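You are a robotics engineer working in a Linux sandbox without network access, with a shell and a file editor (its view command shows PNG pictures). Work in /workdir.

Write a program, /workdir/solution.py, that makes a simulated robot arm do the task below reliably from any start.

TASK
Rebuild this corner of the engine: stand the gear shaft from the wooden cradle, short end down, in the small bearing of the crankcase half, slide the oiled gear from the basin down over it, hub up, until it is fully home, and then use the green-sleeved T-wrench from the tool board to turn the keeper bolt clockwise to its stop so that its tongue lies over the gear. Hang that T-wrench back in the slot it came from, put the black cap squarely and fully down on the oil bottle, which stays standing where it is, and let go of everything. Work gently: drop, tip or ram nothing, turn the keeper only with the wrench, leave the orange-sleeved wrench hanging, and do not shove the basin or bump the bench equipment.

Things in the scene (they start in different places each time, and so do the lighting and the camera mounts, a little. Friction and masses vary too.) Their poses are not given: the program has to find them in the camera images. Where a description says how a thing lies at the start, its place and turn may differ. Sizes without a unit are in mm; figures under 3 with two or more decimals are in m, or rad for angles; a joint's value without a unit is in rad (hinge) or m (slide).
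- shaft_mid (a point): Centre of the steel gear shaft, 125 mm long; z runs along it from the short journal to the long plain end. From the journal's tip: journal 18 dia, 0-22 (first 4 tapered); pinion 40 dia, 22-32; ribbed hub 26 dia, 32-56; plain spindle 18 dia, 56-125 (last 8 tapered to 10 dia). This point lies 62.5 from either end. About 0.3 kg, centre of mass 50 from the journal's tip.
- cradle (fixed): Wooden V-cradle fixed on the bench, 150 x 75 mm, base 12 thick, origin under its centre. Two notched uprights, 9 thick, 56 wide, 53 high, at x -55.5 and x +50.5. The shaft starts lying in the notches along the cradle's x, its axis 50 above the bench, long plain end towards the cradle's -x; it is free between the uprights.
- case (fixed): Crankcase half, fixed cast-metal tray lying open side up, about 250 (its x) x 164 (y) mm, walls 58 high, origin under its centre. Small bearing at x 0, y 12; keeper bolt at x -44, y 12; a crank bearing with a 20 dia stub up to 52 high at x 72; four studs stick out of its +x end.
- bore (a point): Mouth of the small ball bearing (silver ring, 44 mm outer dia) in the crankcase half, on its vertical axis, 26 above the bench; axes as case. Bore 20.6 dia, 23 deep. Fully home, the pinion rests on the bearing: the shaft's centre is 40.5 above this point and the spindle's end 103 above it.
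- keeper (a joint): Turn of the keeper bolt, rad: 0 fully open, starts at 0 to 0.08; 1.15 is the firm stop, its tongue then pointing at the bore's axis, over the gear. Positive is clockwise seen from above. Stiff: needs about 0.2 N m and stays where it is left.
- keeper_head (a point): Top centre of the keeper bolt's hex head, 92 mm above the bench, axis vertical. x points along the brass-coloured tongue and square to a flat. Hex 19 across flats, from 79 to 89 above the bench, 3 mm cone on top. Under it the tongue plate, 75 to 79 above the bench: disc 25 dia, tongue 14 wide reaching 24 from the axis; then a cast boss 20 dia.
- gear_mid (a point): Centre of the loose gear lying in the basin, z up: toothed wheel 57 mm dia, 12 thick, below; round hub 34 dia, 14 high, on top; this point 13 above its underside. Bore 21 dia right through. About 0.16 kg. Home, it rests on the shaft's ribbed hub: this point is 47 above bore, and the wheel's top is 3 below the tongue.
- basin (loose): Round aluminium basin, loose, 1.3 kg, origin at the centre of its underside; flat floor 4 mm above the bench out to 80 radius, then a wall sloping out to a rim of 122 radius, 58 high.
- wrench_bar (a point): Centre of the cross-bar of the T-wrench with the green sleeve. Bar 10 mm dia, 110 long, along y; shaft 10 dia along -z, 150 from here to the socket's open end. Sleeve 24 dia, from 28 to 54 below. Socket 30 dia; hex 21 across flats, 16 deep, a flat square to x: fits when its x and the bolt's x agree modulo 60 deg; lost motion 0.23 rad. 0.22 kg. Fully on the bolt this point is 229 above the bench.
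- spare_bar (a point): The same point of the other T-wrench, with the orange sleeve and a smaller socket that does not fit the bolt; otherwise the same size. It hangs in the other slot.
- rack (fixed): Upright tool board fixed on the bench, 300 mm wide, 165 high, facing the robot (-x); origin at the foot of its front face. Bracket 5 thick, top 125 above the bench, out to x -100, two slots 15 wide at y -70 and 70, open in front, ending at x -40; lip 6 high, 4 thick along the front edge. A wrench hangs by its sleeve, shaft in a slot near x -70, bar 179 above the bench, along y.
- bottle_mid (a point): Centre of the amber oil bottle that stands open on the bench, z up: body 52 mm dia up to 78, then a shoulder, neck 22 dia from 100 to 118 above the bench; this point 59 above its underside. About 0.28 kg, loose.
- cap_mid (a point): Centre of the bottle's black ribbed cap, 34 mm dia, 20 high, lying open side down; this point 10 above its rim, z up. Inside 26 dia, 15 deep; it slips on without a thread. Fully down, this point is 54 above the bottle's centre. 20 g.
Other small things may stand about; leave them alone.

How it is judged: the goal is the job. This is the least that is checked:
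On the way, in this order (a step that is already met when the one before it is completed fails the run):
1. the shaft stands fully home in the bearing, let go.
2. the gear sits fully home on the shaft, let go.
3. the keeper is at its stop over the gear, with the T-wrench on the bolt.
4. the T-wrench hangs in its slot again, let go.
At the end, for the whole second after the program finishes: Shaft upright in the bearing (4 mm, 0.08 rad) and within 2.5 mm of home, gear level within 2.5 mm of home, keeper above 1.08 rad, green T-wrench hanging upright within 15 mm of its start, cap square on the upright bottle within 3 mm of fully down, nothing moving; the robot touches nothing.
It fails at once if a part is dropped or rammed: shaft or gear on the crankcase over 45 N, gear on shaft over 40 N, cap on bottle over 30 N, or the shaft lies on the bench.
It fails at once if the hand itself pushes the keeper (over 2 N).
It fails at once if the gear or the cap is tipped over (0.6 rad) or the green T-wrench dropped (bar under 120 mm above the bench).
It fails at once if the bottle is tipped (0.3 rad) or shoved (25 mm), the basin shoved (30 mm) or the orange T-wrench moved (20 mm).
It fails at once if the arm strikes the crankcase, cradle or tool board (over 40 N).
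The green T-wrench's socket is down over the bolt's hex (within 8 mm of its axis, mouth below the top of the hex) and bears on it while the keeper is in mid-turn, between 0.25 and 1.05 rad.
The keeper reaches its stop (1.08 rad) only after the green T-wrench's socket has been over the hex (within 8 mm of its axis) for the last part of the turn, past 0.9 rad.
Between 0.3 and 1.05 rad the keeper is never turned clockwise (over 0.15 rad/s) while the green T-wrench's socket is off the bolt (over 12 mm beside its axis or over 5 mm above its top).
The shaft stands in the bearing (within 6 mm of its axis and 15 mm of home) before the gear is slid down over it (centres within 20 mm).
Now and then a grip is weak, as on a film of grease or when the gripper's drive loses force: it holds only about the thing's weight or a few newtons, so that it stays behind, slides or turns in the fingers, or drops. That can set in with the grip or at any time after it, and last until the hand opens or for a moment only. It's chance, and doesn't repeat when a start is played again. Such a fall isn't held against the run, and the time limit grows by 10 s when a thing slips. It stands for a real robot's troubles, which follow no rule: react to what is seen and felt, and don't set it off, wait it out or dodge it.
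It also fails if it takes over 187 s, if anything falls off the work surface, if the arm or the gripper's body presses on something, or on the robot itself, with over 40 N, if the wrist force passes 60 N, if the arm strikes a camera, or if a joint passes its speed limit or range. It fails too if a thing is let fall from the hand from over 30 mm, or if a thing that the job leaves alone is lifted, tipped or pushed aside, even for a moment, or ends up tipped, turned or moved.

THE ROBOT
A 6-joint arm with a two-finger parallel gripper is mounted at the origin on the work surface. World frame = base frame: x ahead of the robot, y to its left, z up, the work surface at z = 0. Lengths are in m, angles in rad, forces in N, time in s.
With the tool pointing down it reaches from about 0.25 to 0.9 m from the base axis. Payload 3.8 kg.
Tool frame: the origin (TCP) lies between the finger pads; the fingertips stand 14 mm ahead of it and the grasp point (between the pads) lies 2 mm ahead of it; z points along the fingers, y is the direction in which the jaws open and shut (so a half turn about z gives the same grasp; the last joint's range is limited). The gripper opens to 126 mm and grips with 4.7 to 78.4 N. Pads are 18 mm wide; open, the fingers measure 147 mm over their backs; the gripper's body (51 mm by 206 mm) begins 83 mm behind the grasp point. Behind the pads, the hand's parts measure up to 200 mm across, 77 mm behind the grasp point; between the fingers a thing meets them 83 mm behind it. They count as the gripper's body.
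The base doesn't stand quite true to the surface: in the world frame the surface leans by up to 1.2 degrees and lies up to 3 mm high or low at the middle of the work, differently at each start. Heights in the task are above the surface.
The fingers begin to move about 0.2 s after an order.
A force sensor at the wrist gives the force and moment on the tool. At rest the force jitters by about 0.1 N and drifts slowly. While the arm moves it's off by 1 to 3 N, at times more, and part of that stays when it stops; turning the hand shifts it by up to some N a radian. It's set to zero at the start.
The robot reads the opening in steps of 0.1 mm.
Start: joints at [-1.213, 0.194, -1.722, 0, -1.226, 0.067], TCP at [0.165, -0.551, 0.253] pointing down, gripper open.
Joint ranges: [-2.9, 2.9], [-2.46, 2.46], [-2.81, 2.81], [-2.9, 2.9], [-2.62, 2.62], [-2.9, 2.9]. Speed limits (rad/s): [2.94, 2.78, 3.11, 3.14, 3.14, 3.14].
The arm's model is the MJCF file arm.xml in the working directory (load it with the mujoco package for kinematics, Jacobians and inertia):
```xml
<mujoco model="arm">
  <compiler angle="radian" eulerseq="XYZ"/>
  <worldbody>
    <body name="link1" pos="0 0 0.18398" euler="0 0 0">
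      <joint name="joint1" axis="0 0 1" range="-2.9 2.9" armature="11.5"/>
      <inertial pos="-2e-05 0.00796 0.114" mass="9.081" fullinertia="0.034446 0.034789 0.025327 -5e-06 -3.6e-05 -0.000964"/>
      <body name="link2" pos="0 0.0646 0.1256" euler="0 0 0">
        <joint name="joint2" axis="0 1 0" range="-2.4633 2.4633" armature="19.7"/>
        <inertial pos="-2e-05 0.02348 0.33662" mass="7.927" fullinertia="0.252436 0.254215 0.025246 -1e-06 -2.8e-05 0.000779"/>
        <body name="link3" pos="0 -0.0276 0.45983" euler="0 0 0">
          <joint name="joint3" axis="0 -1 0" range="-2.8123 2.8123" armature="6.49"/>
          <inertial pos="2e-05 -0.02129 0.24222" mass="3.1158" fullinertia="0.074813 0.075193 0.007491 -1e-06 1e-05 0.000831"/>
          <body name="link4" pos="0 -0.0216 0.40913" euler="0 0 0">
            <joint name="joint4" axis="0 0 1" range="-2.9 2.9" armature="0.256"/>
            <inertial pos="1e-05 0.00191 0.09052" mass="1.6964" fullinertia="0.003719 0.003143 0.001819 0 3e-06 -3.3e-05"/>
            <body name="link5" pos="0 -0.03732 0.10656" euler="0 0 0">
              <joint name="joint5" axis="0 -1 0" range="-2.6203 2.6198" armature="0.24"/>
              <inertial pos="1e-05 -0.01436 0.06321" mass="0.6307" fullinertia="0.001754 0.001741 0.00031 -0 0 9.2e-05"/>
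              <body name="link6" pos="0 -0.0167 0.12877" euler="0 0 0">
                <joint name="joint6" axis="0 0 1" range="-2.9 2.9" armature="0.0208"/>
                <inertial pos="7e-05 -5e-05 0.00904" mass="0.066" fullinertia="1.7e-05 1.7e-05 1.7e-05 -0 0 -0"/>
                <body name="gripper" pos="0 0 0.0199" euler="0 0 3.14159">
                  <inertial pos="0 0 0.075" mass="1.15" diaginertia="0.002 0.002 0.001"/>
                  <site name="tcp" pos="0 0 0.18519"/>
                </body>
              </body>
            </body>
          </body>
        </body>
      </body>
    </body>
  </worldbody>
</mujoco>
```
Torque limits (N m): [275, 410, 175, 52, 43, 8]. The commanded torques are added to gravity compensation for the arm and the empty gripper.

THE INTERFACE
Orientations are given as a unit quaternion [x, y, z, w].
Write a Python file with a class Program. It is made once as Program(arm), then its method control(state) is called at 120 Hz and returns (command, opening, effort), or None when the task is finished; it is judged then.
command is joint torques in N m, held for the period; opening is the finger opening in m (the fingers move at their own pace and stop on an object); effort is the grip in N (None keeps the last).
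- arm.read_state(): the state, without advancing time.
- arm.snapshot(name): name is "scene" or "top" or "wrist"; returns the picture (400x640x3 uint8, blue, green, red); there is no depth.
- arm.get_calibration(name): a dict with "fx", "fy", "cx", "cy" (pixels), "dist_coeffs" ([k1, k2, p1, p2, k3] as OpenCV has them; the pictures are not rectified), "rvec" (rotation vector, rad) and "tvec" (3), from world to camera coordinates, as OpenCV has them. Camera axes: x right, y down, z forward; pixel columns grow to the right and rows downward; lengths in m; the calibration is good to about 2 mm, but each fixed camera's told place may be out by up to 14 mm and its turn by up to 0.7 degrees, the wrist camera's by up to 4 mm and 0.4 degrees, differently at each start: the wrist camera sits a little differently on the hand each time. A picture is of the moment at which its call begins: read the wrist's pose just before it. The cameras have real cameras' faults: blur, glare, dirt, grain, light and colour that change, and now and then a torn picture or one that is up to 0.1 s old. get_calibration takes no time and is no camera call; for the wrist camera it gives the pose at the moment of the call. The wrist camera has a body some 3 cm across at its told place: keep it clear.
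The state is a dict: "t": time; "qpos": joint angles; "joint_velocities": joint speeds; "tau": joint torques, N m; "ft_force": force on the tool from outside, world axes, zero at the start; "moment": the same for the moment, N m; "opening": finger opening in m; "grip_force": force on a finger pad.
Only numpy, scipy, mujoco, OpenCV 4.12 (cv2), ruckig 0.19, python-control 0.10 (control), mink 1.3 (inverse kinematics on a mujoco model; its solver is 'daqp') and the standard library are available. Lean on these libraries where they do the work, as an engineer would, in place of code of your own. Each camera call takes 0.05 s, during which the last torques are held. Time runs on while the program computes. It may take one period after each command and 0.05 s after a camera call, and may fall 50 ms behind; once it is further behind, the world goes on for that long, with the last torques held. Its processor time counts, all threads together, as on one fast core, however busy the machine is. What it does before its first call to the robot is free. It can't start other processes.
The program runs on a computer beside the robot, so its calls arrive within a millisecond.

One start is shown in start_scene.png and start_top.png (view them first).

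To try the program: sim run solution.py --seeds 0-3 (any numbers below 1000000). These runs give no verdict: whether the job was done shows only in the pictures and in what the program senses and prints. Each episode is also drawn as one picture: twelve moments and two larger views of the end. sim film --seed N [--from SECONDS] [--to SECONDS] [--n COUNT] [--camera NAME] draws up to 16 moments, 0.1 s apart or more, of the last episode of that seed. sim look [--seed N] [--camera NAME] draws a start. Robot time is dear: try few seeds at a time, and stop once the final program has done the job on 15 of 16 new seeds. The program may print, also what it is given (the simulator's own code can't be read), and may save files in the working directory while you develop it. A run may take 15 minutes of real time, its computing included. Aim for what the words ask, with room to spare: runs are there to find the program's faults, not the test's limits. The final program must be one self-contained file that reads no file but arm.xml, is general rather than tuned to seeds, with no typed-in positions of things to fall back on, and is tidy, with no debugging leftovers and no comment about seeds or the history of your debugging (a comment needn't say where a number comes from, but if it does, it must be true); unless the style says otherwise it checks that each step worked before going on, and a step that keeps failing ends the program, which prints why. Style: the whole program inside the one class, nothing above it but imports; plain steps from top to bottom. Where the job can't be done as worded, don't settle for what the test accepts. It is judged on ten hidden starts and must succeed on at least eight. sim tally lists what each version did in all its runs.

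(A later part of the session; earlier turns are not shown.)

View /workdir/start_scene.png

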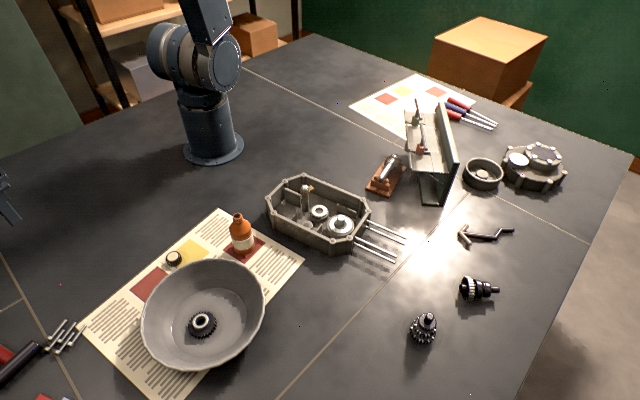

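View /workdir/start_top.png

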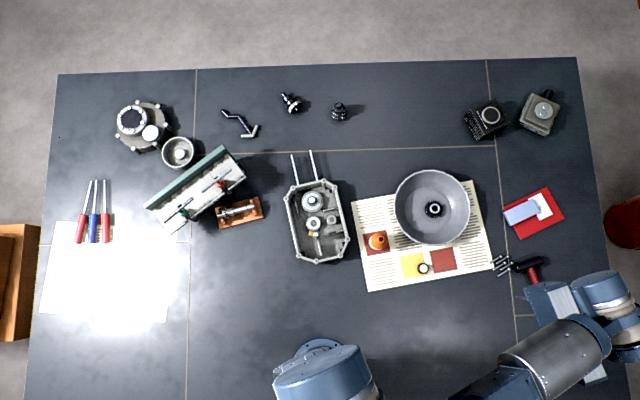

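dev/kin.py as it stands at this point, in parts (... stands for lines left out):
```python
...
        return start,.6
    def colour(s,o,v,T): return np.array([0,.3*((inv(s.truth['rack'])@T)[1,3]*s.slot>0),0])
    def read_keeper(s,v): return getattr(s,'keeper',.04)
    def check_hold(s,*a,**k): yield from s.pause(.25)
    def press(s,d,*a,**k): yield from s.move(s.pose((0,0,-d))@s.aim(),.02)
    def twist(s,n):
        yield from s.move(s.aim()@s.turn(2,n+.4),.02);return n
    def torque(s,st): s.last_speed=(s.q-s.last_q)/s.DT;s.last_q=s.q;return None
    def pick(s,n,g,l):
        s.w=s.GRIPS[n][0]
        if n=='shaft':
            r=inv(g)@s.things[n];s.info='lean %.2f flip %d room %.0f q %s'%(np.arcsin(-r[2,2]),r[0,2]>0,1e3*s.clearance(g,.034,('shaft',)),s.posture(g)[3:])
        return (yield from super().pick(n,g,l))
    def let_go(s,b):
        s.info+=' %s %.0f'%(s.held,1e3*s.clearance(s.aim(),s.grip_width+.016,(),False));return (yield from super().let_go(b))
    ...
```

```bash
cd /workdir; cp solution.py dev/v1.py; python - <<'E'
s=open('solution.py').read()
def cut(a,b,new):
    global s
    i=s.index(a);j=s.index(b,i);s=s[:i]+new+s[j:]
def rep(a,b):
    global s
    assert a in s,a
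    s=s.replace(a,b)
cut("    # Width between the pads","    class Setback",'''    GRIP_FORCE = {"shaft": 60, "gear": 50, "wrench": 60, "cap": 20}
    # How a loose part comes to rest on the bench: the height of its centre and its turn about y.
    RESTING = {"shaft": (0.0161, 1.70), "gear": (0.015, 0), "wrench": (0.0114, 1.596), "cap": (0.010, 0)}

''')
rep('''        self.in_hand = None  # its pose in the tool frame
''','''        self.in_hand = None  # its pose in the tool frame
        self.weakened = False  # the grip force has sagged since the fingers closed
        self.over_rest = False  # the part is still right over a place where it can be put back
''')
cut("    def persist(self","    def find_things",'''    def persist(self, what, step):
        """Try a step until it works. Each step starts from whatever state the last try left."""
        for _ in range(self.TRIES):
            self.say(what)
            try:
                return (yield from step())
            except self.Setback as setback:
                self.say(f"setback: {setback}")
                why = setback
            yield from self.halt()
            yield from self.ease_off()
        raise self.Stop(f"could not {what}: {why}")

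''')
rep('''            self.things[name] = self.detect(name, self.survey, [self.pose((0, 0, height))], yaws, cell)
''','''            self.things[name] = self.detect(name, self.survey, self.pose((0, 0, height)), yaws, cell)
            self.require(self.things[name] is not None, f"the {name} is not found")
''')
cut("    def fit_shaft(self)","    # ------------------------------------------------------------------ finding and taking",'''    def fit_shaft(self):
        home, yaws = self.home("shaft"), np.radians(np.arange(0, 360, 15))
        if not self.held:
            yield from self.locate("shaft")
            if self.is_at("shaft", home):
                return
            if self.upright("shaft"):
                grasp = self.top_grasp("shaft", 0.04, 0.018, ("case",))
            else:
                grasp = self.lying_grasp("shaft", 0.030, 0.018, home, yaws[::2])
            yield from self.pick("shaft", grasp, 0.018, 0.035)
        yield from self.carry_to(home, 0.068, yaws)
        yield from self.seat(home, entry=0.022, force=7)
        yield from self.let_go(0.06)
        yield from self.locate("shaft")
        self.require(self.is_at("shaft", home), "the shaft does not stand home in the bearing")

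    def fit_gear(self):
        home = self.home("gear")
        if not self.held:
            yield from self.locate("gear")
            if self.is_at("gear", home):
                return
            yield from self.pick("gear", self.top_grasp("gear", 0.0155, 0.034, ("basin", "shaft", "case")), 0.034, 0.045)
        # The fingers go down on either side of the line through the keeper bolt.
        yield from self.carry_to(home, 0.085, np.array([0, np.pi]) - self.yaw(self.in_hand))
        yield from self.seat(home, entry=0.069, force=7)
        yield from self.let_go(0.085)
        yield from self.locate("gear")
        self.require(self.is_at("gear", home), "the gear does not sit home on the shaft")

    def turn_keeper(self):
        if not self.held:
            yield from self.take_wrench()
        if self.keeper < self.KEEPER_STOP - 0.05:
            yield from self.drive_keeper()
        yield from self.hang_wrench()
        views = yield from self.look_twice(self.at(self.things["case"], (-35, 12, 79)), 0.26, 0.25)
        self.keeper = self.read_keeper(views)
        self.require(self.keeper > self.KEEPER_STOP - 0.05, f"the keeper stands at {self.keeper:.2f} rad")

    def cap_bottle(self):
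        if not self.held:
            yield from self.locate_bottle()
            yield from self.locate("cap")
            if self.is_at("cap", self.home("cap")):
                return
            yield from self.pick("cap", self.top_grasp("cap", 0.008, 0.034, ("basin",)), 0.034, 0.025)
        home = self.home("cap")
        yield from self.carry_to(home, 0.032, np.radians(np.arange(0, 360, 20)))
        yield from self.seat(home, entry=0.015, force=4)
        yield from self.let_go(0.05)
        yield from self.locate("cap")
        self.require(self.is_at("cap", home), "the cap does not sit down on the bottle")

    def home(self, name):
        """Where a part belongs; for the wrench, fully on the bolt with its flats in line."""
        case = self.things["case"]
        if name == "shaft":
            return case @ self.pose((0, 0.012, 0.0665))
        if name == "gear":
            return case @ self.pose((0, 0.012, 0.073))
        if name == "wrench":
            return case @ self.pose((-0.044, 0.012, 0.229), (0, 0, self.KEEPER_STOP - self.keeper))
        return self.things["bottle"] @ self.pose((0, 0, 0.054))

    def is_at(self, name, place, sideways=0.004):
        off = self.things[name][:3, 3] - place[:3, 3]
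        return self.upright(name) and norm(off[:2]) < sideways and abs(off[2]) < 0.0025

    def upright(self, name):
        return self.things[name][2, 2] > 0.9

''')
rep("finding and taking the parts","finding the parts")
cut("    def locate(self, name):","    def read_keeper(",'''    def locate_bottle(self):
        bottle = self.things["bottle"]
        views = yield from self.look_twice(self.at(bottle, (0, 0, 59)), 0.22, 0.2)
        self.things["bottle"], score = self.refine("bottle", views, bottle, (5, 5, 0.7, 0, 0, 0))
        self.note("bottle", inv(bottle) @ self.things["bottle"], score)
        self.require(score > 0.2, "the bottle's neck is not seen")

    def locate(self, name):
        """Look closely at the resting place nearest to where a part was last; failing that, hunt for it."""
        last = self.things[name]
        places = [place for place in (self.home(name), self.origins[name]) if norm((place - last)[:2, 3]) < 0.04]
        if places:
            place = places[0]
            views = yield from self.look_twice(place[:3, 3], 0.26, 0.5 if place[2, 3] > 0.06 else 0)
            if self.recognise(name, views, place):
                return
        else:
            views = yield from self.look_twice((*last[:2, 3], 0), 0.36, 0)
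        self.say(f"hunting for the {name}")
        found = self.find_loose(name, views)
        if found is None:
            yield from self.sweep_bench()
            found = self.find_loose(name, self.survey)
        self.require(found is not None, f"the {name} is not found lying where and as it can be picked up")
        self.things[name] = found
        views = yield from self.look_twice(self.at(found, (0, 0, -50 * (name == "wrench"))), 0.26, 0.2)
        spread = (4, 4, 2, 0, 0, 0) if self.upright(name) else (4, 4, 2, 0.04, 0.04, 0.06)
        self.things[name], score = self.refine_widely(self.whole(name), views, found, spread)
        self.note("loose", self.things[name], score)
        self.require(score > 0.3, f"what was taken for the {name} is something else")
        if name in ("gear", "cap"):
            self.origins[name] = self.things[name]

    def recognise(self, name, views, place):
        """Whether the views show the part at about `place`; if so, its exact pose is noted."""
        if name == "wrench":
            start = self.pose(place[:3, 3], (0, 0, self.yaw(self.things[name])))
            pose, score = self.refine_widely(name, views, start, (6, 4, 1, 0.015, 0.015, 0.1))
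        elif name == "shaft" and place[2, 2] < 0.9:
            cradle, _ = self.refine("cradle", views, self.things["cradle"], (3, 3, 0, 0, 0, 0.03))
            fits = [(*self.refine(name, views, way @ self.pose((0, 0, 0.05), (0, -np.pi / 2, 0)) @ self.pose((0, 0, along)),
                                  (0.5, 0.5, 4, 0.01, 0.004, 0)), way)
                    for way in (cradle, cradle @ self.turn(2, np.pi)) for along in (0, -0.006, 0.006)]
            pose, score, self.things["cradle"] = max(fits, key=lambda fit: fit[1])
        elif place[2, 3] > 0.06:
            fits = [self.refine(name, views, self.pose((0, 0, high)) @ place, (2, 2, 4, 0, 0, 0)) for high in (0, 0.007, 0.014)]
            pose, score = max(fits, key=lambda fit: fit[1])
        else:
            pose, score = self.refine_widely(name, views, place, (5, 5, 0.7, 0, 0, 0))
        self.note(name, inv(place) @ pose, score)
        if score > self.SEEN[name]:
            self.things[name] = pose
        return score > self.SEEN[name]

    def find_loose(self, name, views):
        height, tip = self.RESTING[name]
        yaws, cell = (np.radians(np.arange(0, 360, 5)), 0.002) if tip else ([0], 0.0015)
        return self.detect(self.whole(name), views, self.pose((0, 0, height), (0, tip, 0)), yaws, cell)

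    @staticmethod
    def whole(name):
        """The outline of a part that is clear of its rest; the bracket hides much of the hanging wrench."""
        return "whole wrench" if name == "wrench" else name

    def green_slot(self):
        """About where the wrench with the green sleeve hangs."""
        slots = [self.things["rack"] @ self.pose((-0.07, y, 0.179)) for y in (-0.07, 0.07)]
        green = [self.colour(self.ring(10, -40), self.survey, slot) @ (0, 1, -1) for slot in slots]
        self.note("green", np.eye(4), green)
        self.require(max(green) - min(green) > 0.025, "can't tell the green sleeve from the orange one")
        return slots[int(np.argmax(green))]

    # ------------------------------------------------------------------ taking the parts

    def top_grasp(self, name, height, width, touch, yaws=np.radians(np.arange(0, 360, 15))):
        """A grasp from straight above with the TCP `height` over the part's centre."""
        grasps = [self.things[name] @ self.pose((0, 0, height), (0, 0, yaw)) @ self.DOWN for yaw in yaws]
        return self.choose(grasps, opening=width + 0.016, touch=(name, *touch), approach=0.05)[0]

    def lying_grasp(self, name, along, width, home, yaws):
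        """A grasp on a lying shaft or wrench, at most `along` from its centre. The hand leans towards the
        part's top end, so that it can stand it up at `home`, and rolls about it to keep clear of things."""
        part = self.things[name]
        side = np.cross(self.UP, part[:3, 2])
        level = np.eye(4)
        level[:3] = np.c_[-part[:3, 2], side / norm(side), np.cross(side, part[:3, 2]) / norm(side), part[:3, 3]]
        grasps, costs = [], []
        for lean, flip in product((0.7, 0.55, 0.4, 0.28), (0, 1)):
            grip = self.pose((0.018 * lean - along, 0, 0)) @ self.turn(1, lean) @ self.turn(2, flip * np.pi)
            grip = grip @ self.pose((0, 0, -np.clip(0.021 - (level @ grip)[2, 3], 0, 0.009)))  # fingertips off the bench
            placings = [home @ self.turn(2, yaw) @ inv(part) @ level @ grip for yaw in yaws]
            rooms = sorted(((self.clearance(hand, width + 0.016, (name,)), hand) for hand in placings), key=lambda pair: -pair[0])
            room = next((room for room, hand in rooms if self.postures(hand)), 0)
            for roll in np.arange(-0.8, 0.81, 0.1) if room > 0.005 else ():
                grasps.append(level @ self.turn(0, roll) @ grip)
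                # Flipped, the hand's camera sees little of the part.
                costs.append(3 * (0.7 - lean) + abs(roll) + 3.5 * flip + 250 * max(0.012 - room, 0))
        touch = (name,) if part[2, 3] > 0.03 else (name, "bench")
        return self.choose(grasps, costs, opening=width + 0.016, touch=touch, approach=0.05)[0]

    def pick(self, name, grasp, width, lift):
        """Close on a part and lift it. If the grip is felt or seen to give, put the part back."""
        yield from self.set_fingers(width + 0.016)
        yield from self.travel(self.choose([grasp @ self.pose((0, 0, -0.05))], touch=(name,))[1])
        yield from self.move(grasp, 0.08, max_force=10)
        self.opening, self.effort, start = 0.0, self.GRIP_FORCE[name], self.state["t"]
        while self.state["grip_force"] < 0.9 * self.effort and self.state["t"] < start + 0.8:
            yield
        yield from self.pause(0.1)
        self.held, self.grip_width, self.weakened = name, self.state["opening"], False
        self.in_hand = inv(self.hand()) @ self.things[name]
        self.in_hand[1, 3] = 0  # the jaws centre the part
        self.note("grip", self.in_hand, (self.grip_width, self.state["grip_force"]))
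        if abs(self.grip_width - width) > 0.004:
            self.grip_width = width
            yield from self.let_go(0.05)
            raise self.Setback(f"the fingers missed the {name}")
        yield from self.while_over_rest(self.lift(lift))

    def lift(self, height):
        yield from self.move(self.pose((0, 0, height)) @ self.aim(), 0.05, max_force=14)
        self.require(not (yield from self.check_hold()), f"the {self.held} has moved in the fingers")

    def while_over_rest(self, action):
        """Do something that starts with the held part at rest. If it goes wrong, put the part back there."""
        rest, self.over_rest = self.aim(), True
        try:
            yield from action
        except self.Setback:
            self.over_rest = False
            yield from self.halt()
            if self.held:
                # Down until the part touches, then on with a light grip in which it can settle.
                for self.effort in (self.effort, 6):
                    yield from self.press(self.aim()[2, 3] - rest[2, 3] - 0.002, 5)
                yield from self.let_go(0.05)
            raise
        self.over_rest = False

    def check_hold(self):
        """Whether the wrist camera shows that the part has slid or turned in the fingers; if so, in_hand is corrected."""
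        view = yield from self.look()
        hand, name = self.hand(), self.whole(self.held)

        def fit(x, z, pivot, spread, reaches):
            start = hand @ self.pose((x, 0, z), (0, pivot, 0)) @ self.in_hand
            pose, score = self.refine(name, [view], start, spread, reaches, frame=hand)
            return inv(hand) @ pose, score

        _, unmoved = fit(0, 0, 0, (0.7, 0.4, 1, 0, 0.005, 0), (2, 1.5))
        starts = list(product((-0.004, 0, 0.004), (0, 0.006, 0.012), (0,))) + [(0, 0, -0.07), (0, 0, 0.07)]
        if self.weakened or unmoved < 0.3:
            slides = np.outer((0, 0.008, 0.016, 0.026), -self.in_hand[:3, 2])
            pivots = np.arange(-1.6, 1.61, 0.1) if self.held == "shaft" else np.arange(-0.3, 0.31, 0.05)
            starts += [(*(self.turn(1, pivot)[:3, :3] @ slide)[::2], pivot) for slide in slides for pivot in pivots]
        pose, moved = max((fit(*start, (3, 0.4, 3, 0, 0.05, 0), (4, 2, 1.5)) for start in starts), key=lambda fit: fit[1])
        self.note("hold", pose @ inv(self.in_hand), (unmoved, moved, self.weakened))
        has_moved = moved > max(0.3, unmoved + (0.06 if self.weakened else 0.14))
        if has_moved:
            self.in_hand = pose
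        return has_moved

    # ------------------------------------------------------------------ putting the parts in place

    def carry_to(self, home, height, yaws, then=0.0):
        """Bring the held part to `height` above its home, turned by the handiest of `yaws`."""
        for _ in range(3):
            hands = [home @ self.turn(2, yaw) @ inv(self.in_hand) for yaw in yaws]
            hand, q = self.choose(hands, opening=self.grip_width + 0.016, carrying=False, then=then)
            yield from self.travel(self.solve_ik(self.pose((0, 0, height)) @ hand, q, 8))
            if not (yield from self.check_hold()):
                return
            self.say(f"the {self.held} has moved in the fingers")

    def seat(self, home, entry, force):
        """Lower the held part to its home. `entry` is its height over home where it can first snag;
        if it does, try again a little to the side, first the way it can slide in the fingers."""
        hover, across = self.aim(), self.aim()[:3, 1]
        along = np.cross(across, self.UP)
        for offset in (0 * along, 0.003 * along, -0.003 * along, 0.003 * across, -0.003 * across, 0.006 * along, -0.006 * along):
            start = self.aim()
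            start[:3, 3] += home[:3, 3] + offset + (entry + 0.005) * self.UP - (start @ self.in_hand)[:3, 3]
            yield from self.move(start, 0.04 if self.weakened else 0.08, max_force=8)
            yield from self.press(entry + 0.005, force, snag=0.017)
            if self.weakened:
                yield from self.check_hold()
            above = (self.hand() @ self.in_hand)[2, 3] - home[2, 3]
            self.note("seat", inv(home) @ self.hand() @ self.in_hand, offset)
            if above < min(0.45 * entry, 0.014):
                return
            yield from self.move(self.pose((0, 0, entry + 0.005 - above)) @ self.aim(), 0.04)
        yield from self.move(hover, 0.08)
        raise self.Setback(f"the {self.held} sticks {1000 * above:.0f} mm above its seat")

    def let_go(self, back):
        self.things[self.held], self.held = self.hand() @ self.in_hand, None
        yield from self.move(self.pose((0, 0, 0.0002)) @ self.aim(), 0.01)
        yield from self.set_fingers(self.grip_width + 0.016)
        yield from self.move(self.aim() @ self.pose((0, 0, -back)), 0.12, max_force=10)

    # ------------------------------------------------------------------ the T-wrench

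    def slot_way(self):
        """The wrench's poses on its way off the board: over the lip, out of the slot, clear of the bracket."""
        rack = self.things["rack"]
        x, y, _ = (inv(rack) @ self.hook)[:3, 3]
        y = np.clip(y, np.copysign(0.07, y) - 0.001, np.copysign(0.07, y) + 0.001)
        spots = ((x, y, 0.217), (-0.128, y, 0.217), (-0.132, y, 0.295))
        return [self.pose(rack[:3] @ (*spot, 1), (0, 0, self.yaw(self.hook))) for spot in spots]

    def take_wrench(self):
        """Take the wrench by its bar, from its slot or the bolt. A fallen one is first stood on the bolt."""
        yield from self.locate("wrench")
        if self.hook is None:
            self.hook = self.things["wrench"]
        if not self.upright("wrench"):
            home, yaws = self.home("wrench"), np.arange(6) * np.pi / 3
            yield from self.pick("wrench", self.lying_grasp("wrench", -0.030, 0.024, home, yaws), 0.024, 0.035)
            yield from self.carry_to(home, 0.062, yaws)
            yield from self.seat(home, entry=0.013, force=7)
            yield from self.let_go(0.06)
            yield from self.locate("wrench")
        hanging = norm((self.things["wrench"] - self.hook)[:2, 3]) < 0.04
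        grasp = self.top_grasp("wrench", -0.006, 0.010, ("rack",), (np.pi / 2, -np.pi / 2))
        yield from self.pick("wrench", grasp, 0.010, 0.038 if hanging else 0.064)
        for spot in self.slot_way()[1:] if hanging else ():
            yield from self.move(self.pose(spot[:3, 3] - (self.aim() @ self.in_hand)[:3, 3]) @ self.aim(), 0.1, max_force=10)

    def drive_keeper(self):
        yield from self.carry_to(self.home("wrench"), 0.062, np.arange(6) * np.pi / 3, then=-1.65)
        yield from self.seat(self.home("wrench"), entry=0.013, force=7)
        yield from self.while_over_rest(self.turn_bolt())
        self.require(self.keeper > self.KEEPER_STOP - 0.05, f"the keeper has stalled at {self.keeper:.2f} rad")

    def turn_bolt(self):
        """Turn clockwise to the stop, take the load off the socket, and draw it off the bolt."""
        yield from self.move(self.pose((0, 0, 0.001)) @ self.aim(), 0.01)
        yield from self.twist()
        yield from self.move(self.aim() @ self.turn(2, -0.28), 0.02)
        yield from self.lift(0.064)

    def hang_wrench(self):
        ways = [self.turn(2, yaw) for yaw in (0, np.pi)]
        over_slot, outside, clear = self.slot_way()
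        for _ in range(3):
            hand, q = self.choose([clear @ way @ inv(self.in_hand) for way in ways])
            yield from self.travel(q)
            if not (yield from self.check_hold()):
                break
        grip = inv(clear) @ hand
        for spot in (outside, over_slot, self.pose((0, 0, 0.02 if self.weakened else 0.008)) @ self.hook):
            yield from self.move(spot @ grip, 0.08, max_force=8)
        yield from self.press((self.hand() @ self.in_hand)[2, 3] - self.hook[2, 3], 4)
        self.note("hung", inv(self.hook) @ self.hand() @ self.in_hand, 0)
        yield from self.let_go(0.05)
        if not self.recognise("wrench", [(yield from self.look())], self.hook):
            yield from self.locate("wrench")
        self.require(self.is_at("wrench", self.hook, 0.010), "the wrench does not hang in its slot")

''')
rep('''        self.find_strays(self.survey + views)
''','''        self.find_strays(self.survey + views)
        self.things["shaft"] = self.things["cradle"] @ self.pose((0, 0, 0.05), (0, -np.pi / 2, 0))
        self.things["wrench"] = self.green_slot()
        self.origins = {name: self.things[name] for name in self.GRIP_FORCE}
''')
rep('''        self.strays = []
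        self.held''','''        self.strays = []
        self.hook = None  # the green wrench's exact pose at the start
        self.held''')
rep('''    class Setback''','''    # Least share of a part's outline that must lie on edges in the pictures for it to count as seen.
    SEEN = {"shaft": 0.36, "gear": 0.26, "wrench": 0.3, "cap": 0.3}

    class Setback''')
rep('''"cap": (0.010, 0)}

''','''"cap": (0.010, 0)}
''')
cut("    def watch(self","    def move(self",'''    def watch(self, tare, max_force):
        """Notice a lost part, a sagging grip and a collision."""
        if self.held and self.state["opening"] < self.grip_width - 0.005:
            name, self.held = self.held, None
            self.things[name], self.opening = self.hand() @ self.in_hand, self.grip_width + 0.016
            raise self.Setback(f"the {name} has slipped out of the fingers")
        if self.held and self.state["grip_force"] < 0.9 * self.effort:
            self.weakened = True
            self.require(not self.over_rest, f"the grip on the {self.held} is weak")
        self.require(norm((self.felt() - tare)[:3]) < max_force, "the hand has run into something")

    def ease_off(self):
        """Back away from whatever pushes on the hand."""
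        hand = self.aim()
        for _ in range(120):
            force = self.felt()[:3]
            if norm(force) < 7:
                break
            hand[:3, 3] += 0.01 * self.DT * force / norm(force)
            self.q = self.solve_ik(hand, self.q, 1)
            yield
        yield from self.pause(0.1)

''')
cut("    def twist(self","    # ------------------------------------------------------------------ kinematics",'''    def twist(self):
        """Turn the hand clockwise, giving way sideways, until the torque rises at the keeper's stop.
        self.keeper follows the turn from where the socket bites."""
        yield from self.pause(0.12)
        hand, tare, start = self.aim(), self.felt(12), self.keeper
        turned, speed, bite, running = 0.0, 0.0, None, []
        while self.keeper < self.KEEPER_STOP + 0.16:
            felt = self.felt(5) - tare
            if bite is None:
                self.require(turned < 0.7, "the socket does not bite on the bolt")
                bite = turned if felt[5] > 0.09 else None
            else:
                self.keeper = start + turned - bite
                if turned > bite + 0.1:
                    running.append(felt[5])
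                rise = felt[5] - np.median(running) if len(running) > 12 else 0
                if felt[5] > 0.6 or (rise > 0.05 and self.keeper > self.KEEPER_STOP - 0.03):
                    break
            speed = min(0.55 if self.keeper < self.KEEPER_STOP - 0.08 else 0.2, speed + 2 * self.DT)
            turned += speed * self.DT
            hand = self.pose(self.give_way(felt) * self.DT) @ hand @ self.turn(2, speed * self.DT)
            self.q = self.solve_ik(hand, self.q, 1)
            yield
            self.watch(tare, 25)
        self.note("twist", np.eye(4), (turned, bite, self.keeper, np.median(running), felt[5]))
        self.keeper = min(self.keeper, self.KEEPER_STOP)
        yield from self.halt()

''')
cut("    def comfortable(","    def distance(",'''    def comfortable(self, q):
        """Away from the joint limits, from the wrist's singularity and from folding onto the base."""
        return abs(q[4]) > 0.22 and q[2] > -2.6 and np.all(abs(q) < self.model.jnt_range[:, 1] - 0.08)

    def postures(self, hand):
        """The comfortable elbow-up joint angles for a hand pose; the wrist can bend either way."""
        wrist = self.at(hand, (0, 0, -334))
        q = np.array([np.arctan2(wrist[1], wrist[0]), 0.2, -1.8, 0, -1.15, 0])
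        q[5] = self.yaw(inv(self.hand(q)) @ hand)
        q = self.solve_ik(hand, q, 14)
        other = self.solve_ik(hand, np.r_[q[:3], q[3] + np.pi, -q[4], q[5] + np.pi], 6) if abs(q[3]) > 0.3 else None
        both = [(joints + np.pi) % (2 * np.pi) - np.pi for joints in (q, other) if joints is not None]
        return [q for q in both if self.comfortable(q) and norm(self.hand(q) - hand) < 1e-3]

''')
cut("        for hand, cost in sorted(zip(hands","        self.require(len(best) > 1",'''        for hand, base in sorted(zip(hands, costs or [0] * len(hands)), key=lambda pair: pair[1]):
            room = self.clearance(hand, opening, touch, carrying) if base < best[0] else 0
            if room < 0.003 or base + tight(room) > best[0]:
                continue
            way = [hand] + [pose for far in (approach / 2, approach) if far
                            for pose in (hand @ self.pose((0, 0, -far)), self.pose((0, 0, 0.7 * far)) @ hand)]
            for q in self.postures(hand):
                cost = base + 0.5 * np.max(abs(q - self.q) / self.JOINT_SPEED) + (q[4] > 0)
                if cost + tight(room) > best[0] or abs(q[5] - then) > 2.82:
                    continue
                joints = [self.solve_ik(pose, q, 4) for pose in way]
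                least = min(self.clearance(pose, opening, touch, carrying, at) for pose, at in zip(way, joints))
                if least >= 0.003 and cost + tight(least) < best[0] and all(map(self.comfortable, joints)):
                    best = cost + tight(least), hand, q
''')
rep('''        best = (np.inf,)
''','''        best = (np.inf,)

        def tight(room):
            return 250 * max(0.016 - room, 0) + 10 * (0.03 - room)

''')
rep("        for height in min(self.hand(q)[2, 3] for q in ends) +","        # A load crosses no lower than where it is going, in case it slides or swings down in the fingers.\n        for height in (max if self.held else min)(self.hand(q)[2, 3] for q in ends) +")
rep('''        self.opening = 0.126
        return (yield from self.look())''','''        yield from self.set_fingers(0.126)
        return (yield from self.look())''')
rep("(((-12, 12), (-1.5, 13), (-25, 17)), ((-14, 14), (-1.5, 22), (-85, -15)),","(((-10.5, 10.5), (-0.8, 11.5), (-25, 15.5)), ((-14, 14), (0, 22), (-85, -22)),")
rep('''        ends = [line((-4, y''','''        shaft += [line((0, 0, 55 + k), (0, 0, 56.5 + k), 3, side * (8.4 - k / 2)) for k in (0, 3) for side in (-1, 1)]
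        bar = rod((0, -53, 0), (0, 53, 0), 5, 4) + [ring(12, -28)] + [line((-4, y''')
rep('''[*rod((0, -53, 0), (0, 53, 0), 5, 4), *ends, ring(12, -28)],''','''bar,
            "whole wrench": bar + [ring(12, -54, facing=1), ring(15, -119, facing=1), ring(15, -150, facing=1)]
            + rod((0, 0, -53), (0, 0, -29), 12, 4) + rod((0, 0, -110), (0, 0, -56), 5, 9) + rod((0, 0, -149), (0, 0, -120), 15, 5),''')
rep('''    def calibrate(self, groups''','''    def refine_widely(self, name, views, start, spread):
        """The best fit from starts scattered about `start`, then closely about the best of those."""
        nudges = [np.zeros(3)] + [sign * step for step in np.diag([0.007, 0.007, 0.12])[:2 + bool(spread[5])] for sign in (-1, 1)]
        for scale, reaches in ((1, (6, 4, 3, 2, 2)), (0.25, (2, 1.5, 1.5))):
            frame = self.pose(start[:3, 3])
            starts = [frame @ self.pose((x, y, 0), (0, 0, yaw)) @ inv(frame) @ start for x, y, yaw in scale * np.array(nudges)]
            fits = [self.refine(name, views, near, np.array(spread) * scale**0.5, reaches, frame) for near in starts]
            start, score = max(fits, key=lambda fit: fit[1])
        return start, score

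    def calibrate(self, groups''')
cut("    def detect(self","    # ------------------------------------------------------------------ small",'''    def detect(self, name, views, rest, yaws, cell):
        """The best of the likely poses after fitting, or None. Some things must also have the right colour."""
        tints = {"cradle": (self.line((-70, -30, 12), (70, -30, 12)), (-1, 0, 1), 0.06),
                 "bottle": (self.ring(19, 30), (-1, 0, 1), 0.06),
                 "whole wrench": (self.line((0, 0, -50), (0, 0, -32), 2), (0, 1, -1), 0.025)}
        fits = []
        for start, likeness in self.search(name, views, rest, yaws, cell):
            pose, score = self.refine(name, views, start, (20, 20, 0, 0, 0, 0.2), frame=self.pose(start[:3, 3]))
            if name in tints:
                patch, hue, enough = tints[name]
                score *= np.clip(self.colour(patch, views, pose) @ hue / enough, 0, 1)
            fits.append((likeness + score, pose))
        score, pose = max(fits, key=lambda fit: fit[0])
        self.note("detect " + name, pose, sorted(fit[0] for fit in fits)[-3:])
        return pose if score > 0.65 else None

''')
rep('''            self.things[name] = self.detect(name, self.survey, self.pose((0, 0, height)), yaws, cell)
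            self.require(self.things[name] is not None, f"the {name} is not found")
''','''            found = self.detect(name, self.survey, self.pose((0, 0, height)), yaws, cell)
            self.require(found is not None, f"the {name} is not found")
            self.things[name] = found
''')
open('solution.py','w').write(s)

t=open('dev/kin.py').read()
t=t.replace("def check_hold(s,*a,**k): yield from s.pause(.25)","def check_hold(s,*a,**k):\n        yield from s.pause(.25);return False")
t=t.replace("""    def twist(s,n):
        yield from s.move(s.aim()@s.turn(2,n+.4),.02);return n""","""    def twist(s):
        yield from s.move(s.aim()@s.turn(2,1.5),.02);s.keeper=1.15""")
t=t.replace("def pick(s,n,g,l):\n        s.w=s.GRIPS[n][0]","def pick(s,n,g,w,l):\n        s.w=w").replace("super().pick(n,g,l)","super().pick(n,g,w,l)").replace("s.posture(g)[3:]","[q[3:] for q in s.postures(g)]")
open('dev/kin.py','w').write(t)
E
cat > dev/t6.py <<'E'
# in-hand estimator on saved pictures: pretend the part was elsewhere and see whether the truth is recovered
import sys,time;sys.path.insert(0,'dev')
from tools import *
def run(p,v,x,in_hand,weak):
    p.held,p.in_hand,p.weakened,p.state=x['held'],in_hand.copy(),weak,x['state']
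    def look():
        return v
        yield
    p.look=look;out=[];p.note=lambda w,T,e:out.append(e)
    try: next(p.check_hold())
    except StopIteration as e: return e.value,out[0]
TIP={'shaft':-62.5,'gear':-13,'wrench':-150,'cap':-10}
def one(f):
    p,D,V=load(f[7:16]);o=[]
    for v,x in zip(V,D['pics']):
        if not x['held']: continue
        T=x['in_hand'];n=x['held'];l='%s %-6s %s'%(f[7:16],n,'F' if n=='shaft' and T[0,2]>0 else ' ')
        for d,weak in ((p.pose(),False),(p.pose(),True),(p.pose((.003,0,-.005)),True),(p.pose((0,0,-.009)),True),(p.pose(turn=(0,.08,0)),True),(p.pose(turn=(0,-.55 if n=='shaft' else -.2,0)),True),(p.pose((-.003,0,-.003),(0,.06,0)),False)):
            m,e=run(p,v,x,d@T,weak);err=(p.at(p.in_hand,(0,0,TIP[n]))-p.at(T,(0,0,TIP[n])))*1e3
            l+=' | %.2f %.2f %d %4.1f %4.1f'%(e[0],e[1],m,err@T[:3,2],norm(np.cross(err,T[:3,2])))
        o.append(l)
    return o
from multiprocessing import Pool
for l in sorted(sum(Pool(4).map(one,sorted(glob.glob('data/r_*'))),[]),key=lambda l:l[10:18]):print(l)
E
export OMP_NUM_THREADS=1 OPENBLAS_NUM_THREADS=1; time python dev/t6.py;  python dev/kin.py [5,7,9,20,23,24,26,29,36,38,41,54,56,67,68,87,88,97,98] | cut -c1-230
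```

```text
223761276 cap      | 0.60 0.66 0  0.0  0.0 | 0.60 0.66 1 -0.3  1.4 | 0.34 0.62 1 -1.7  0.2 | 0.06 0.65 1  0.5  2.2 | 0.66 0.66 0  0.0  1.4 | 0.38 0.65 1 -0.6  1.1 | 0.05 0.65 1 -1.8  0.6
223761276 cap      | 0.65 0.70 0  0.0  0.0 | 0.65 0.70 0  0.0  0.0 | 0.35 0.65 1 -1.3  0.3 | 0.07 0.69 1  0.8  2.1 | 0.69 0.70 0  0.0  1.4 | 0.39 0.69 1  0.2  1.9 | 0.06 0.68 1 -1.7  0.5
224856455 cap      | 0.67 0.72 0  0.0  0.0 | 0.67 0.72 0  0.0  0.0 | 0.39 0.71 1 -1.4  0.4 | 0.09 0.72 1  0.2  1.2 | 0.71 0.73 0  0.1  1.4 | 0.44 0.72 1 -0.2  0.9 | 0.04 0.72 1 -1.3  0.4
224856455 cap      | 0.63 0.64 0  0.0  0.0 | 0.63 0.64 0  0.0  0.0 | 0.37 0.62 1 -0.7  0.6 | 0.10 0.64 1  0.6  1.0 | 0.62 0.64 0  0.1  1.4 | 0.45 0.64 1  0.1  1.3 | 0.03 0.64 1  1.3  0.7
224991449 cap      | 0.66 0.66 0  0.0  0.0 | 0.66 0.66 0  0.0  0.0 | 0.39 0.65 1 -1.0  0.4 | 0.05 0.66 1  1.0  1.2 | 0.59 0.66 1  0.2  0.5 | 0.42 0.66 1  0.0  0.0 | 0.07 0.65 1  2.6  2.1
224991449 cap      | 0.61 0.65 0  0.0  0.0 | 0.61 0.65 0  0.0  0.0 | 0.42 0.64 1 -1.3  0.2 | 0.07 0.65 1  0.5  1.4 | 0.60 0.64 0  0.0  1.4 | 0.43 0.65 1  0.0  1.1 | 0.04 0.64 1  2.0  2.3
223761276 gear     | 0.54 0.57 0  0.0  0.0 | 0.54 0.57 0  0.0  0.0 | 0.42 0.57 1 -0.4  0.4 | 0.07 0.58 1  0.7  0.1 | 0.45 0.57 1  0.0  0.3 | 0.37 0.57 1  0.1  0.1 | 0.12 0.56 1  2.3  2.3
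223761276 gear     | 0.48 0.53 0  0.0  0.0 | 0.48 0.53 0  0.0  0.0 | 0.45 0.52 1  2.8  1.2 | 0.15 0.54 1  1.7  1.0 | 0.40 0.54 1  0.5  0.2 | 0.34 0.53 1  0.7  0.9 | 0.09 0.50 1  2.2  2.3
223970873 gear     | 0.49 0.51 0  0.0  0.0 | 0.49 0.52 0  0.0  0.0 | 0.44 0.55 1  3.4  1.1 | 0.11 0.55 1  2.6  0.8 | 0.43 0.53 1  1.1  0.1 | 0.39 0.52 1  0.8  0.3 | 0.11 0.52 1  3.6  2.7
223976316 gear     | 0.57 0.60 0  0.0  0.0 | 0.57 0.60 0  0.0  0.0 | 0.54 0.65 1  4.8  3.4 | 0.09 0.62 1  3.7  2.5 | 0.42 0.60 1 -0.4  1.0 | 0.43 0.60 1 -0.2  0.8 | 0.12 0.61 1  3.6  2.8
224856455 gear     | 0.50 0.53 0  0.0  0.0 | 0.50 0.53 0  0.0  0.0 | 0.49 0.59 1  5.8  4.0 | 0.09 0.54 1  1.2  0.3 | 0.35 0.52 1  0.8  0.1 | 0.32 0.53 1  0.8  0.1 | 0.08 0.56 1  4.0  3.0
224856455 gear     | 0.47 0.49 0  0.0  0.0 | 0.47 0.49 0  0.0  0.0 | 0.39 0.48 1  4.8  3.2 | 0.13 0.51 1  2.2  1.2 | 0.45 0.49 0  0.1  2.3 | 0.29 0.49 1  1.0  0.7 | 0.17 0.50 1  2.7  2.2
224991449 gear     | 0.67 0.70 0  0.0  0.0 | 0.67 0.70 0  0.0  0.0 | 0.47 0.71 1  2.6  1.2 | 0.11 0.71 1  2.1  1.0 | 0.59 0.70 1  1.2  0.8 | 0.38 0.70 1  1.2  0.7 | 0.08 0.70 1  2.2  1.7
224991449 gear     | 0.38 0.42 0  0.0  0.0 | 0.38 0.43 0  0.0  0.0 | 0.43 0.49 0  5.0  3.0 | 0.12 0.45 1  4.0  3.0 | 0.29 0.43 1 -6.0  6.3 | 0.33 0.44 1 -4.5  6.1 | 0.11 0.47 1  3.9  3.2
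223761276 shaft    | 0.45 0.48 0  0.0  0.0 | 0.45 0.48 0  0.0  0.0 | 0.27 0.44 1  1.3  1.2 | 0.28 0.46 1 -1.2  2.2 | 0.37 0.48 1 -0.4  1.8 | 0.36 0.48 1 -0.3  2.1 | 0.33 0.44 0  4.3  5.8
223761276 shaft    | 0.40 0.41 0  0.0  0.0 | 0.40 0.41 0  0.0  0.0 | 0.27 0.38 1  0.1  3.2 | 0.31 0.40 1 -0.9  0.7 | 0.39 0.41 0  0.3  6.4 | 0.16 0.41 1  0.8  5.3 | 0.31 0.39 0  4.3  5.8
223970873 shaft    | 0.48 0.49 0  0.0  0.0 | 0.48 0.49 0  0.0  0.0 | 0.34 0.50 1  2.0  1.3 | 0.37 0.52 1  2.8  1.1 | 0.37 0.51 1 -0.2  2.1 | 0.29 0.50 1 -0.3  2.8 | 0.39 0.40 0  4.3  5.8
223970873 shaft    | 0.55 0.57 0  0.0  0.0 | 0.55 0.57 0  0.0  0.0 | 0.29 0.57 1 -0.7  1.7 | 0.37 0.57 1 -1.2  2.3 | 0.45 0.57 1 -0.4  1.5 | 0.19 0.58 1 -0.3  1.7 | 0.38 0.54 1 -1.4  0.9
223976316 shaft    | 0.58 0.59 0  0.0  0.0 | 0.58 0.59 0  0.0  0.0 | 0.37 0.58 1  0.1  0.8 | 0.34 0.57 1  0.3  0.5 | 0.49 0.59 1  0.3  1.3 | 0.30 0.59 1  0.4  1.7 | 0.41 0.53 0  3.8  7.0
223976316 shaft    | 0.58 0.62 0  0.0  0.0 | 0.58 0.62 0  0.0  0.0 | 0.38 0.62 1  0.7  1.7 | 0.42 0.62 1  0.5  1.2 | 0.49 0.62 1  0.3  0.0 | 0.30 0.61 1  0.4  0.4 | 0.31 0.59 1  0.4  2.3
224856455 shaft    | 0.46 0.53 0  0.0  0.0 | 0.46 0.53 1 -0.4  3.1 | 0.33 0.51 1 -0.5  2.5 | 0.35 0.52 1  0.7  1.0 | 0.37 0.53 1 -0.2  2.3 | 0.31 0.54 1 -0.3  2.7 | 0.37 0.44 0  4.3  5.9
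224856455 shaft    | 0.57 0.61 0  0.0  0.0 | 0.57 0.61 0  0.0  0.0 | 0.31 0.62 1  1.2  0.3 | 0.38 0.63 1  0.5  0.3 | 0.43 0.61 1 -0.4  1.0 | 0.21 0.62 1 -0.3  1.2 | 0.42 0.56 0  4.3  5.9
224991449 shaft    | 0.61 0.62 0  0.0  0.0 | 0.61 0.62 0  0.0  0.0 | 0.29 0.61 1 -0.2  0.9 | 0.42 0.61 1  0.7  0.9 | 0.50 0.63 1  0.0  1.0 | 0.27 0.62 1  0.1  2.0 | 0.41 0.58 1 -0.7  0.9
224991449 shaft    | 0.55 0.57 0  0.0  0.0 | 0.55 0.57 0  0.0  0.0 | 0.37 0.59 1  1.4  2.3 | 0.39 0.59 1  1.2  2.3 | 0.45 0.58 1 -0.1  1.0 | 0.31 0.58 1 -0.1  1.5 | 0.40 0.53 0  4.1  6.7
224694857 shaft  F | 0.18 0.30 0  0.0  0.0 | 0.18 0.30 1 78.2 93.8 | 0.19 0.32 1 26.1 54.9 | 0.21 0.28 0  3.5  8.3 | 0.27 0.29 0  0.3  6.8 | 0.15 0.26 0 12.6 44.7 | 0.11 0.30 1  6.2 80.7
224694857 shaft  F | 0.13 0.29 0  0.0  0.0 | 0.13 0.29 0  0.0  0.0 | 0.10 0.24 0  4.7  3.4 | 0.16 0.28 0  3.5  8.3 | 0.16 0.26 0  0.3  6.8 | 0.04 0.27 0 12.6 44.7 | 0.18 0.28 0 -1.4  1.2
224694857 shaft  F | 0.13 0.28 0  0.0  0.0 | 0.13 0.28 0  0.0  0.0 | 0.10 0.25 0  4.7  3.4 | 0.16 0.28 0  3.5  8.3 | 0.17 0.25 0  0.3  6.8 | 0.05 0.26 0 12.6 44.7 | 0.16 0.28 0 -1.4  1.2
224694857 shaft  F | 0.13 0.27 0  0.0  0.0 | 0.13 0.27 0  0.0  0.0 | 0.11 0.25 0  4.7  3.4 | 0.16 0.30 0  3.5  8.3 | 0.17 0.25 0  0.3  6.8 | 0.04 0.27 0 12.6 44.7 | 0.17 0.26 0 -1.4  1.2
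224694857 shaft  F | 0.13 0.28 0  0.0  0.0 | 0.13 0.28 0  0.0  0.0 | 0.11 0.26 0  4.7  3.4 | 0.14 0.29 0  3.5  8.3 | 0.16 0.24 0  0.3  6.8 | 0.04 0.25 0 12.6 44.7 | 0.18 0.27 0 -1.4  1.2
224717150 shaft  F | 0.18 0.29 0  0.0  0.0 | 0.18 0.29 0  0.0  0.0 | 0.18 0.35 1 47.4 75.4 | 0.12 0.26 0  1.1  8.9 | 0.28 0.29 0  0.3  7.2 | 0.10 0.27 0 13.3 47.2 | 0.11 0.34 1 40.1 96.4
224717150 shaft  F | 0.29 0.30 0  0.0  0.0 | 0.29 0.30 0  0.0  0.0 | 0.20 0.31 1 -0.5  1.1 | 0.05 0.30 1 -0.8  2.2 | 0.26 0.30 0  0.3  7.2 | 0.11 0.30 0 13.3 47.3 | 0.12 0.35 1 40.6 96.7
224717150 shaft  F | 0.30 0.30 0  0.0  0.0 | 0.30 0.30 0  0.0  0.0 | 0.17 0.31 1 47.2 75.6 | 0.04 0.30 1 -0.8  2.2 | 0.25 0.30 0  0.3  7.2 | 0.11 0.30 1  0.1  3.6 | 0.14 0.35 1 40.6 96.7
224717150 shaft  F | 0.23 0.25 0  0.0  0.0 | 0.23 0.25 0  0.0  0.0 | 0.11 0.31 1 35.2 98.4 | 0.08 0.27 0  1.1  8.9 | 0.20 0.25 0  0.3  7.2 | 0.07 0.24 0 13.3 47.3 | 0.08 0.32 1 40.1 96.6
224717150 shaft  F | 0.23 0.24 0  0.0  0.0 | 0.23 0.24 0  0.0  0.0 | 0.11 0.32 1 35.2 98.4 | 0.07 0.26 0  1.1  8.9 | 0.20 0.24 0  0.3  7.2 | 0.07 0.24 0 13.3 47.3 | 0.09 0.32 1 40.1 96.5
224727976 shaft  F | 0.26 0.29 0  0.0  0.0 | 0.26 0.29 0  0.0  0.0 | 0.14 0.37 1 41.2 90.1 | 0.10 0.29 0  1.1  8.9 | 0.25 0.32 1 89.6 106.4 | 0.10 0.28 0 13.3 47.3 | 0.12 0.29 0 -2.5  2.1
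224727976 shaft  F | 0.26 0.34 0  0.0  0.0 | 0.26 0.34 1 93.7 105.9 | 0.16 0.38 1 41.9 90.3 | 0.09 0.31 1 84.6 97.4 | 0.22 0.33 1 81.8 90.4 | 0.12 0.27 0 13.3 47.2 | 0.14 0.30 0 -2.5  2.1
224727976 shaft  F | 0.27 0.29 0  0.0  0.0 | 0.27 0.29 0  0.0  0.0 | 0.14 0.39 1 41.8 90.3 | 0.09 0.31 1  0.6  2.8 | 0.23 0.34 1 89.7 91.1 | 0.12 0.28 0 13.3 47.3 | 0.11 0.32 1 87.7 100.1
224727976 shaft  F | 0.27 0.30 0  0.0  0.0 | 0.27 0.30 0  0.0  0.0 | 0.14 0.38 1 41.6 90.4 | 0.09 0.32 1 84.1 89.9 | 0.23 0.33 1 89.1 90.8 | 0.11 0.28 0 13.3 47.3 | 0.15 0.31 1 86.4 100.4
224901847 shaft  F | 0.26 0.26 0  0.0  0.0 | 0.26 0.26 0  0.0  0.0 | 0.16 0.28 0  3.6  4.6 | 0.05 0.26 0  1.1  8.9 | 0.24 0.27 0  0.3  7.2 | 0.06 0.25 0 13.3 47.2 | 0.11 0.30 0 -2.5  2.1
224901847 shaft  F | 0.26 0.26 0  0.0  0.0 | 0.26 0.26 0  0.0  0.0 | 0.15 0.28 0  3.6  4.6 | 0.02 0.26 0  1.1  8.9 | 0.25 0.27 0  0.3  7.2 | 0.05 0.26 0 13.3 47.2 | 0.13 0.29 0 -2.5  2.1
224901847 shaft  F | 0.26 0.27 0  0.0  0.0 | 0.26 0.27 0  0.0  0.0 | 0.15 0.29 0  3.6  4.6 | 0.05 0.27 0  1.1  8.9 | 0.24 0.27 0  0.3  7.2 | 0.06 0.27 0 13.3 47.2 | 0.13 0.30 0 -2.5  2.1
224901847 shaft  F | 0.14 0.28 0  0.0  0.0 | 0.14 0.28 0  0.0  0.0 | 0.13 0.28 0  3.6  4.6 | 0.08 0.27 0  1.1  8.9 | 0.23 0.28 0  0.3  7.2 | 0.05 0.25 0 13.3 47.2 | 0.11 0.31 1 84.1 118.7
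223761276 wrench   | 0.29 0.34 0  0.0  0.0 | 0.29 0.34 0  0.0  0.0 | 0.25 0.37 1  4.8  1.2 | 0.25 0.35 1  3.5  1.6 | 0.30 0.33 0  0.5 11.5 | 0.24 0.34 1  1.2  1.7 | 0.32 0.32 0  3.3  5.6
223761276 wrench   | 0.36 0.42 0  0.0  0.0 | 0.36 0.42 1  1.8  0.7 | 0.30 0.45 1  4.8  0.4 | 0.37 0.45 1  3.8  0.2 | 0.29 0.42 1  1.7  1.3 | 0.15 0.42 1  1.8  0.7 | 0.35 0.39 0  3.3  5.6
223761276 wrench   | 0.42 0.45 0  0.0  0.0 | 0.42 0.45 0  0.0  0.0 | 0.36 0.46 1  5.7  0.4 | 0.33 0.46 1  3.3  0.1 | 0.32 0.45 1  1.5  0.4 | 0.17 0.45 1  1.5  0.4 | 0.40 0.43 0  3.3  5.6
224856455 wrench   | 0.36 0.38 0  0.0  0.0 | 0.36 0.38 0  0.0  0.0 | 0.26 0.37 1 -0.5  2.3 | 0.22 0.42 1 10.3 23.9 | 0.25 0.37 1  0.1  2.2 | 0.24 0.38 1  4.4 27.8 | 0.27 0.44 1  7.4 28.3
224856455 wrench   | 0.59 0.60 0  0.0  0.0 | 0.59 0.60 0  0.0  0.0 | 0.42 0.61 1 -0.7  0.8 | 0.43 0.61 1 -1.9  1.1 | 0.40 0.60 1 -0.0  0.6 | 0.26 0.60 1 -0.0  0.6 | 0.41 0.53 0  3.3  5.6
224856455 wrench   | 0.49 0.52 0  0.0  0.0 | 0.49 0.52 0  0.0  0.0 | 0.31 0.50 1 -1.4  1.2 | 0.39 0.52 1 -2.1  1.8 | 0.33 0.52 1 -0.3  1.4 | 0.25 0.52 1 -0.3  1.4 | 0.34 0.46 0  3.3  5.6
224991449 wrench   | 0.37 0.36 0  0.0  0.0 | 0.37 0.36 0  0.0  0.0 | 0.24 0.36 1 -4.6  1.3 | 0.21 0.42 1 11.4 28.0 | 0.27 0.38 1  3.9 26.0 | 0.25 0.37 1  2.7 19.9 | 0.26 0.40 0  3.2  5.6
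224991449 wrench   | 0.49 0.52 0  0.0  0.0 | 0.49 0.52 0  0.0  0.0 | 0.37 0.51 1 -0.7  0.8 | 0.39 0.52 1  2.6  0.1 | 0.33 0.52 1  0.5  0.5 | 0.28 0.52 1  0.5  0.5 | 0.34 0.46 0  3.2  5.6
224991449 wrench   | 0.47 0.51 0  0.0  0.0 | 0.47 0.51 0  0.0  0.0 | 0.28 0.51 1 -1.1  1.1 | 0.38 0.52 1  0.2  0.6 | 0.34 0.52 1 -0.3  0.6 | 0.33 0.51 1 -0.3  0.7 | 0.29 0.48 1 -3.5  1.6
5 t=102 cpu 4.1 v=2.2 q6 2.63 rel -203 115 2.11 | lean 0.28 flip 0 room 20 q [array([ 0.73, -0.62, -2.53]), array([-2.27,  0.58,  0.3 ])] shaft 7 gear 29 wrench 0 cap 20 
7 t=99 cpu 3.3 v=2.2 q6 2.90 rel -154 182 1.44 | lean 0.40 flip 0 room 16 q [array([-1.88,  0.6 , -0.1 ])] shaft 20 gear 29 wrench 0 cap 20 
9 t=25 cpu 3.7 v=2.2 q6 2.21 rel -167 -42 1.67 |  ["stand the shaft in:setback: there is no clear pose for the hand['persist', 'fit_shaft', 'lying_grasp', 'choose']"]
20 t=102 cpu 3.5 v=2.2 q6 2.76 rel -192 224 1.46 | lean 0.40 flip 0 room 5 q [array([ 0.69, -0.71, -2.32]), array([-2.41,  0.69,  0.54])] shaft 17 gear 29 wrench 0 cap 20 
23 t=98 cpu 3.3 v=2.2 q6 2.67 rel -195 52 1.59 | lean 0.40 flip 0 room 5 q [array([ 0.65, -0.78, -2.38]), array([-2.46,  0.75,  0.51])] shaft 20 gear 29 wrench 0 cap 20 
24 t=99 cpu 2.9 v=2.2 q6 2.76 rel -153 45 2.20 | lean 0.28 flip 1 room 5 q [array([ 1.51, -0.67, -0.46]), array([-1.35,  0.68,  2.35])] shaft 20 gear 29 wrench 0 cap 20 
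26 t=101 cpu 3.0 v=2.2 q6 2.77 rel -166 16 2.06 | lean 0.40 flip 0 room 12 q [array([ 1.72, -0.66,  2.62]), array([-1.09,  0.69, -0.84])] shaft 18 gear 29 wrench 0 cap 20 
29 t=24 cpu 4.4 v=2.2 q6 2.80 rel -157 -118 2.20 | lean 0.40 flip 0 room 12 q [array([ 1.22, -0.95,  2.64]), array([-1.84,  0.92, -0.75])] ['stand the shaft in:setback: there is no clear path for the arm']
36 t=107 cpu 3.4 v=2.2 q6 2.45 rel -194 64 1.53 | lean 0.40 flip 0 room 8 q [array([ 0.72, -0.53, -1.96]), array([-2.25,  0.51,  0.8 ])] shaft 20 gear 19 wrench 0 cap 20 
38 t=105 cpu 3.5 v=2.2 q6 2.50 rel -154 55 1.61 | lean 0.55 flip 0 room 11 q [array([-1.58,  0.82, -0.59])] shaft 22 gear 29 wrench 0 cap 20 
41 t=100 cpu 3.6 v=2.2 q6 2.82 rel -166 -89 2.10 | lean 0.40 flip 0 room 12 q [array([ 1.31, -0.88,  2.71]), array([-1.71,  0.86, -0.7 ])] shaft 16 gear 29 wrench 0 cap 20 
54 t=101 cpu 3.4 v=2.2 q6 2.79 rel -166 89 1.65 | lean 0.55 flip 0 room 14 q [array([-2.03,  0.91, -0.28])] shaft 22 gear 29 wrench 0 cap 20 
56 t=24 cpu 2.8 v=2.2 q6 2.10 rel -155 -40 1.55 |  ["stand the shaft in:setback: there is no clear pose for the hand['persist', 'fit_shaft', 'lying_grasp', 'choose']"]
67 t=102 cpu 3.1 v=2.2 q6 2.77 rel -177 -6 1.83 | lean 0.28 flip 0 room 12 q [array([ 0.92, -0.55, -2.75]), array([-1.99,  0.52,  0.02])] shaft 14 gear 29 wrench 0 cap 20 
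68 t=103 cpu 3.3 v=2.2 q6 2.78 rel -170 -123 1.93 | lean 0.28 flip 0 room 10 q [array([ 0.71, -0.75, -2.78]), array([-2.37,  0.72,  0.1 ])] shaft 14 gear 29 wrench 0 cap 20 
87 t=101 cpu 3.4 v=2.2 q6 2.81 rel -171 11 2.12 | lean 0.40 flip 0 room 12 q [array([ 1.37, -0.85,  2.66]), array([-1.61,  0.84, -0.76])] shaft 18 gear 29 wrench 0 cap 20 
88 t=101 cpu 3.5 v=2.2 q6 2.74 rel -163 106 1.63 | lean 0.40 flip 0 room 14 q [array([-1.94,  0.76, -0.37])] shaft 16 gear 29 wrench 0 cap 20 
97 t=106 cpu 3.0 v=2.2 q6 2.52 rel -177 143 1.99 | lean 0.40 flip 0 room 13 q [array([-1.69,  0.73, -0.49])] shaft 19 gear 29 wrench 0 cap 20 
98 t=100 cpu 4.7 v=2.2 q6 2.75 rel -177 53 2.04 | lean 0.40 flip 0 room 12 q [array([ 1.35, -0.86,  2.64]), array([-1.64,  0.85, -0.77])] shaft 18 gear 29 wrench 0 cap 20 

real	1m9.223s
user	3m3.260s
sys	0m14.053s
```

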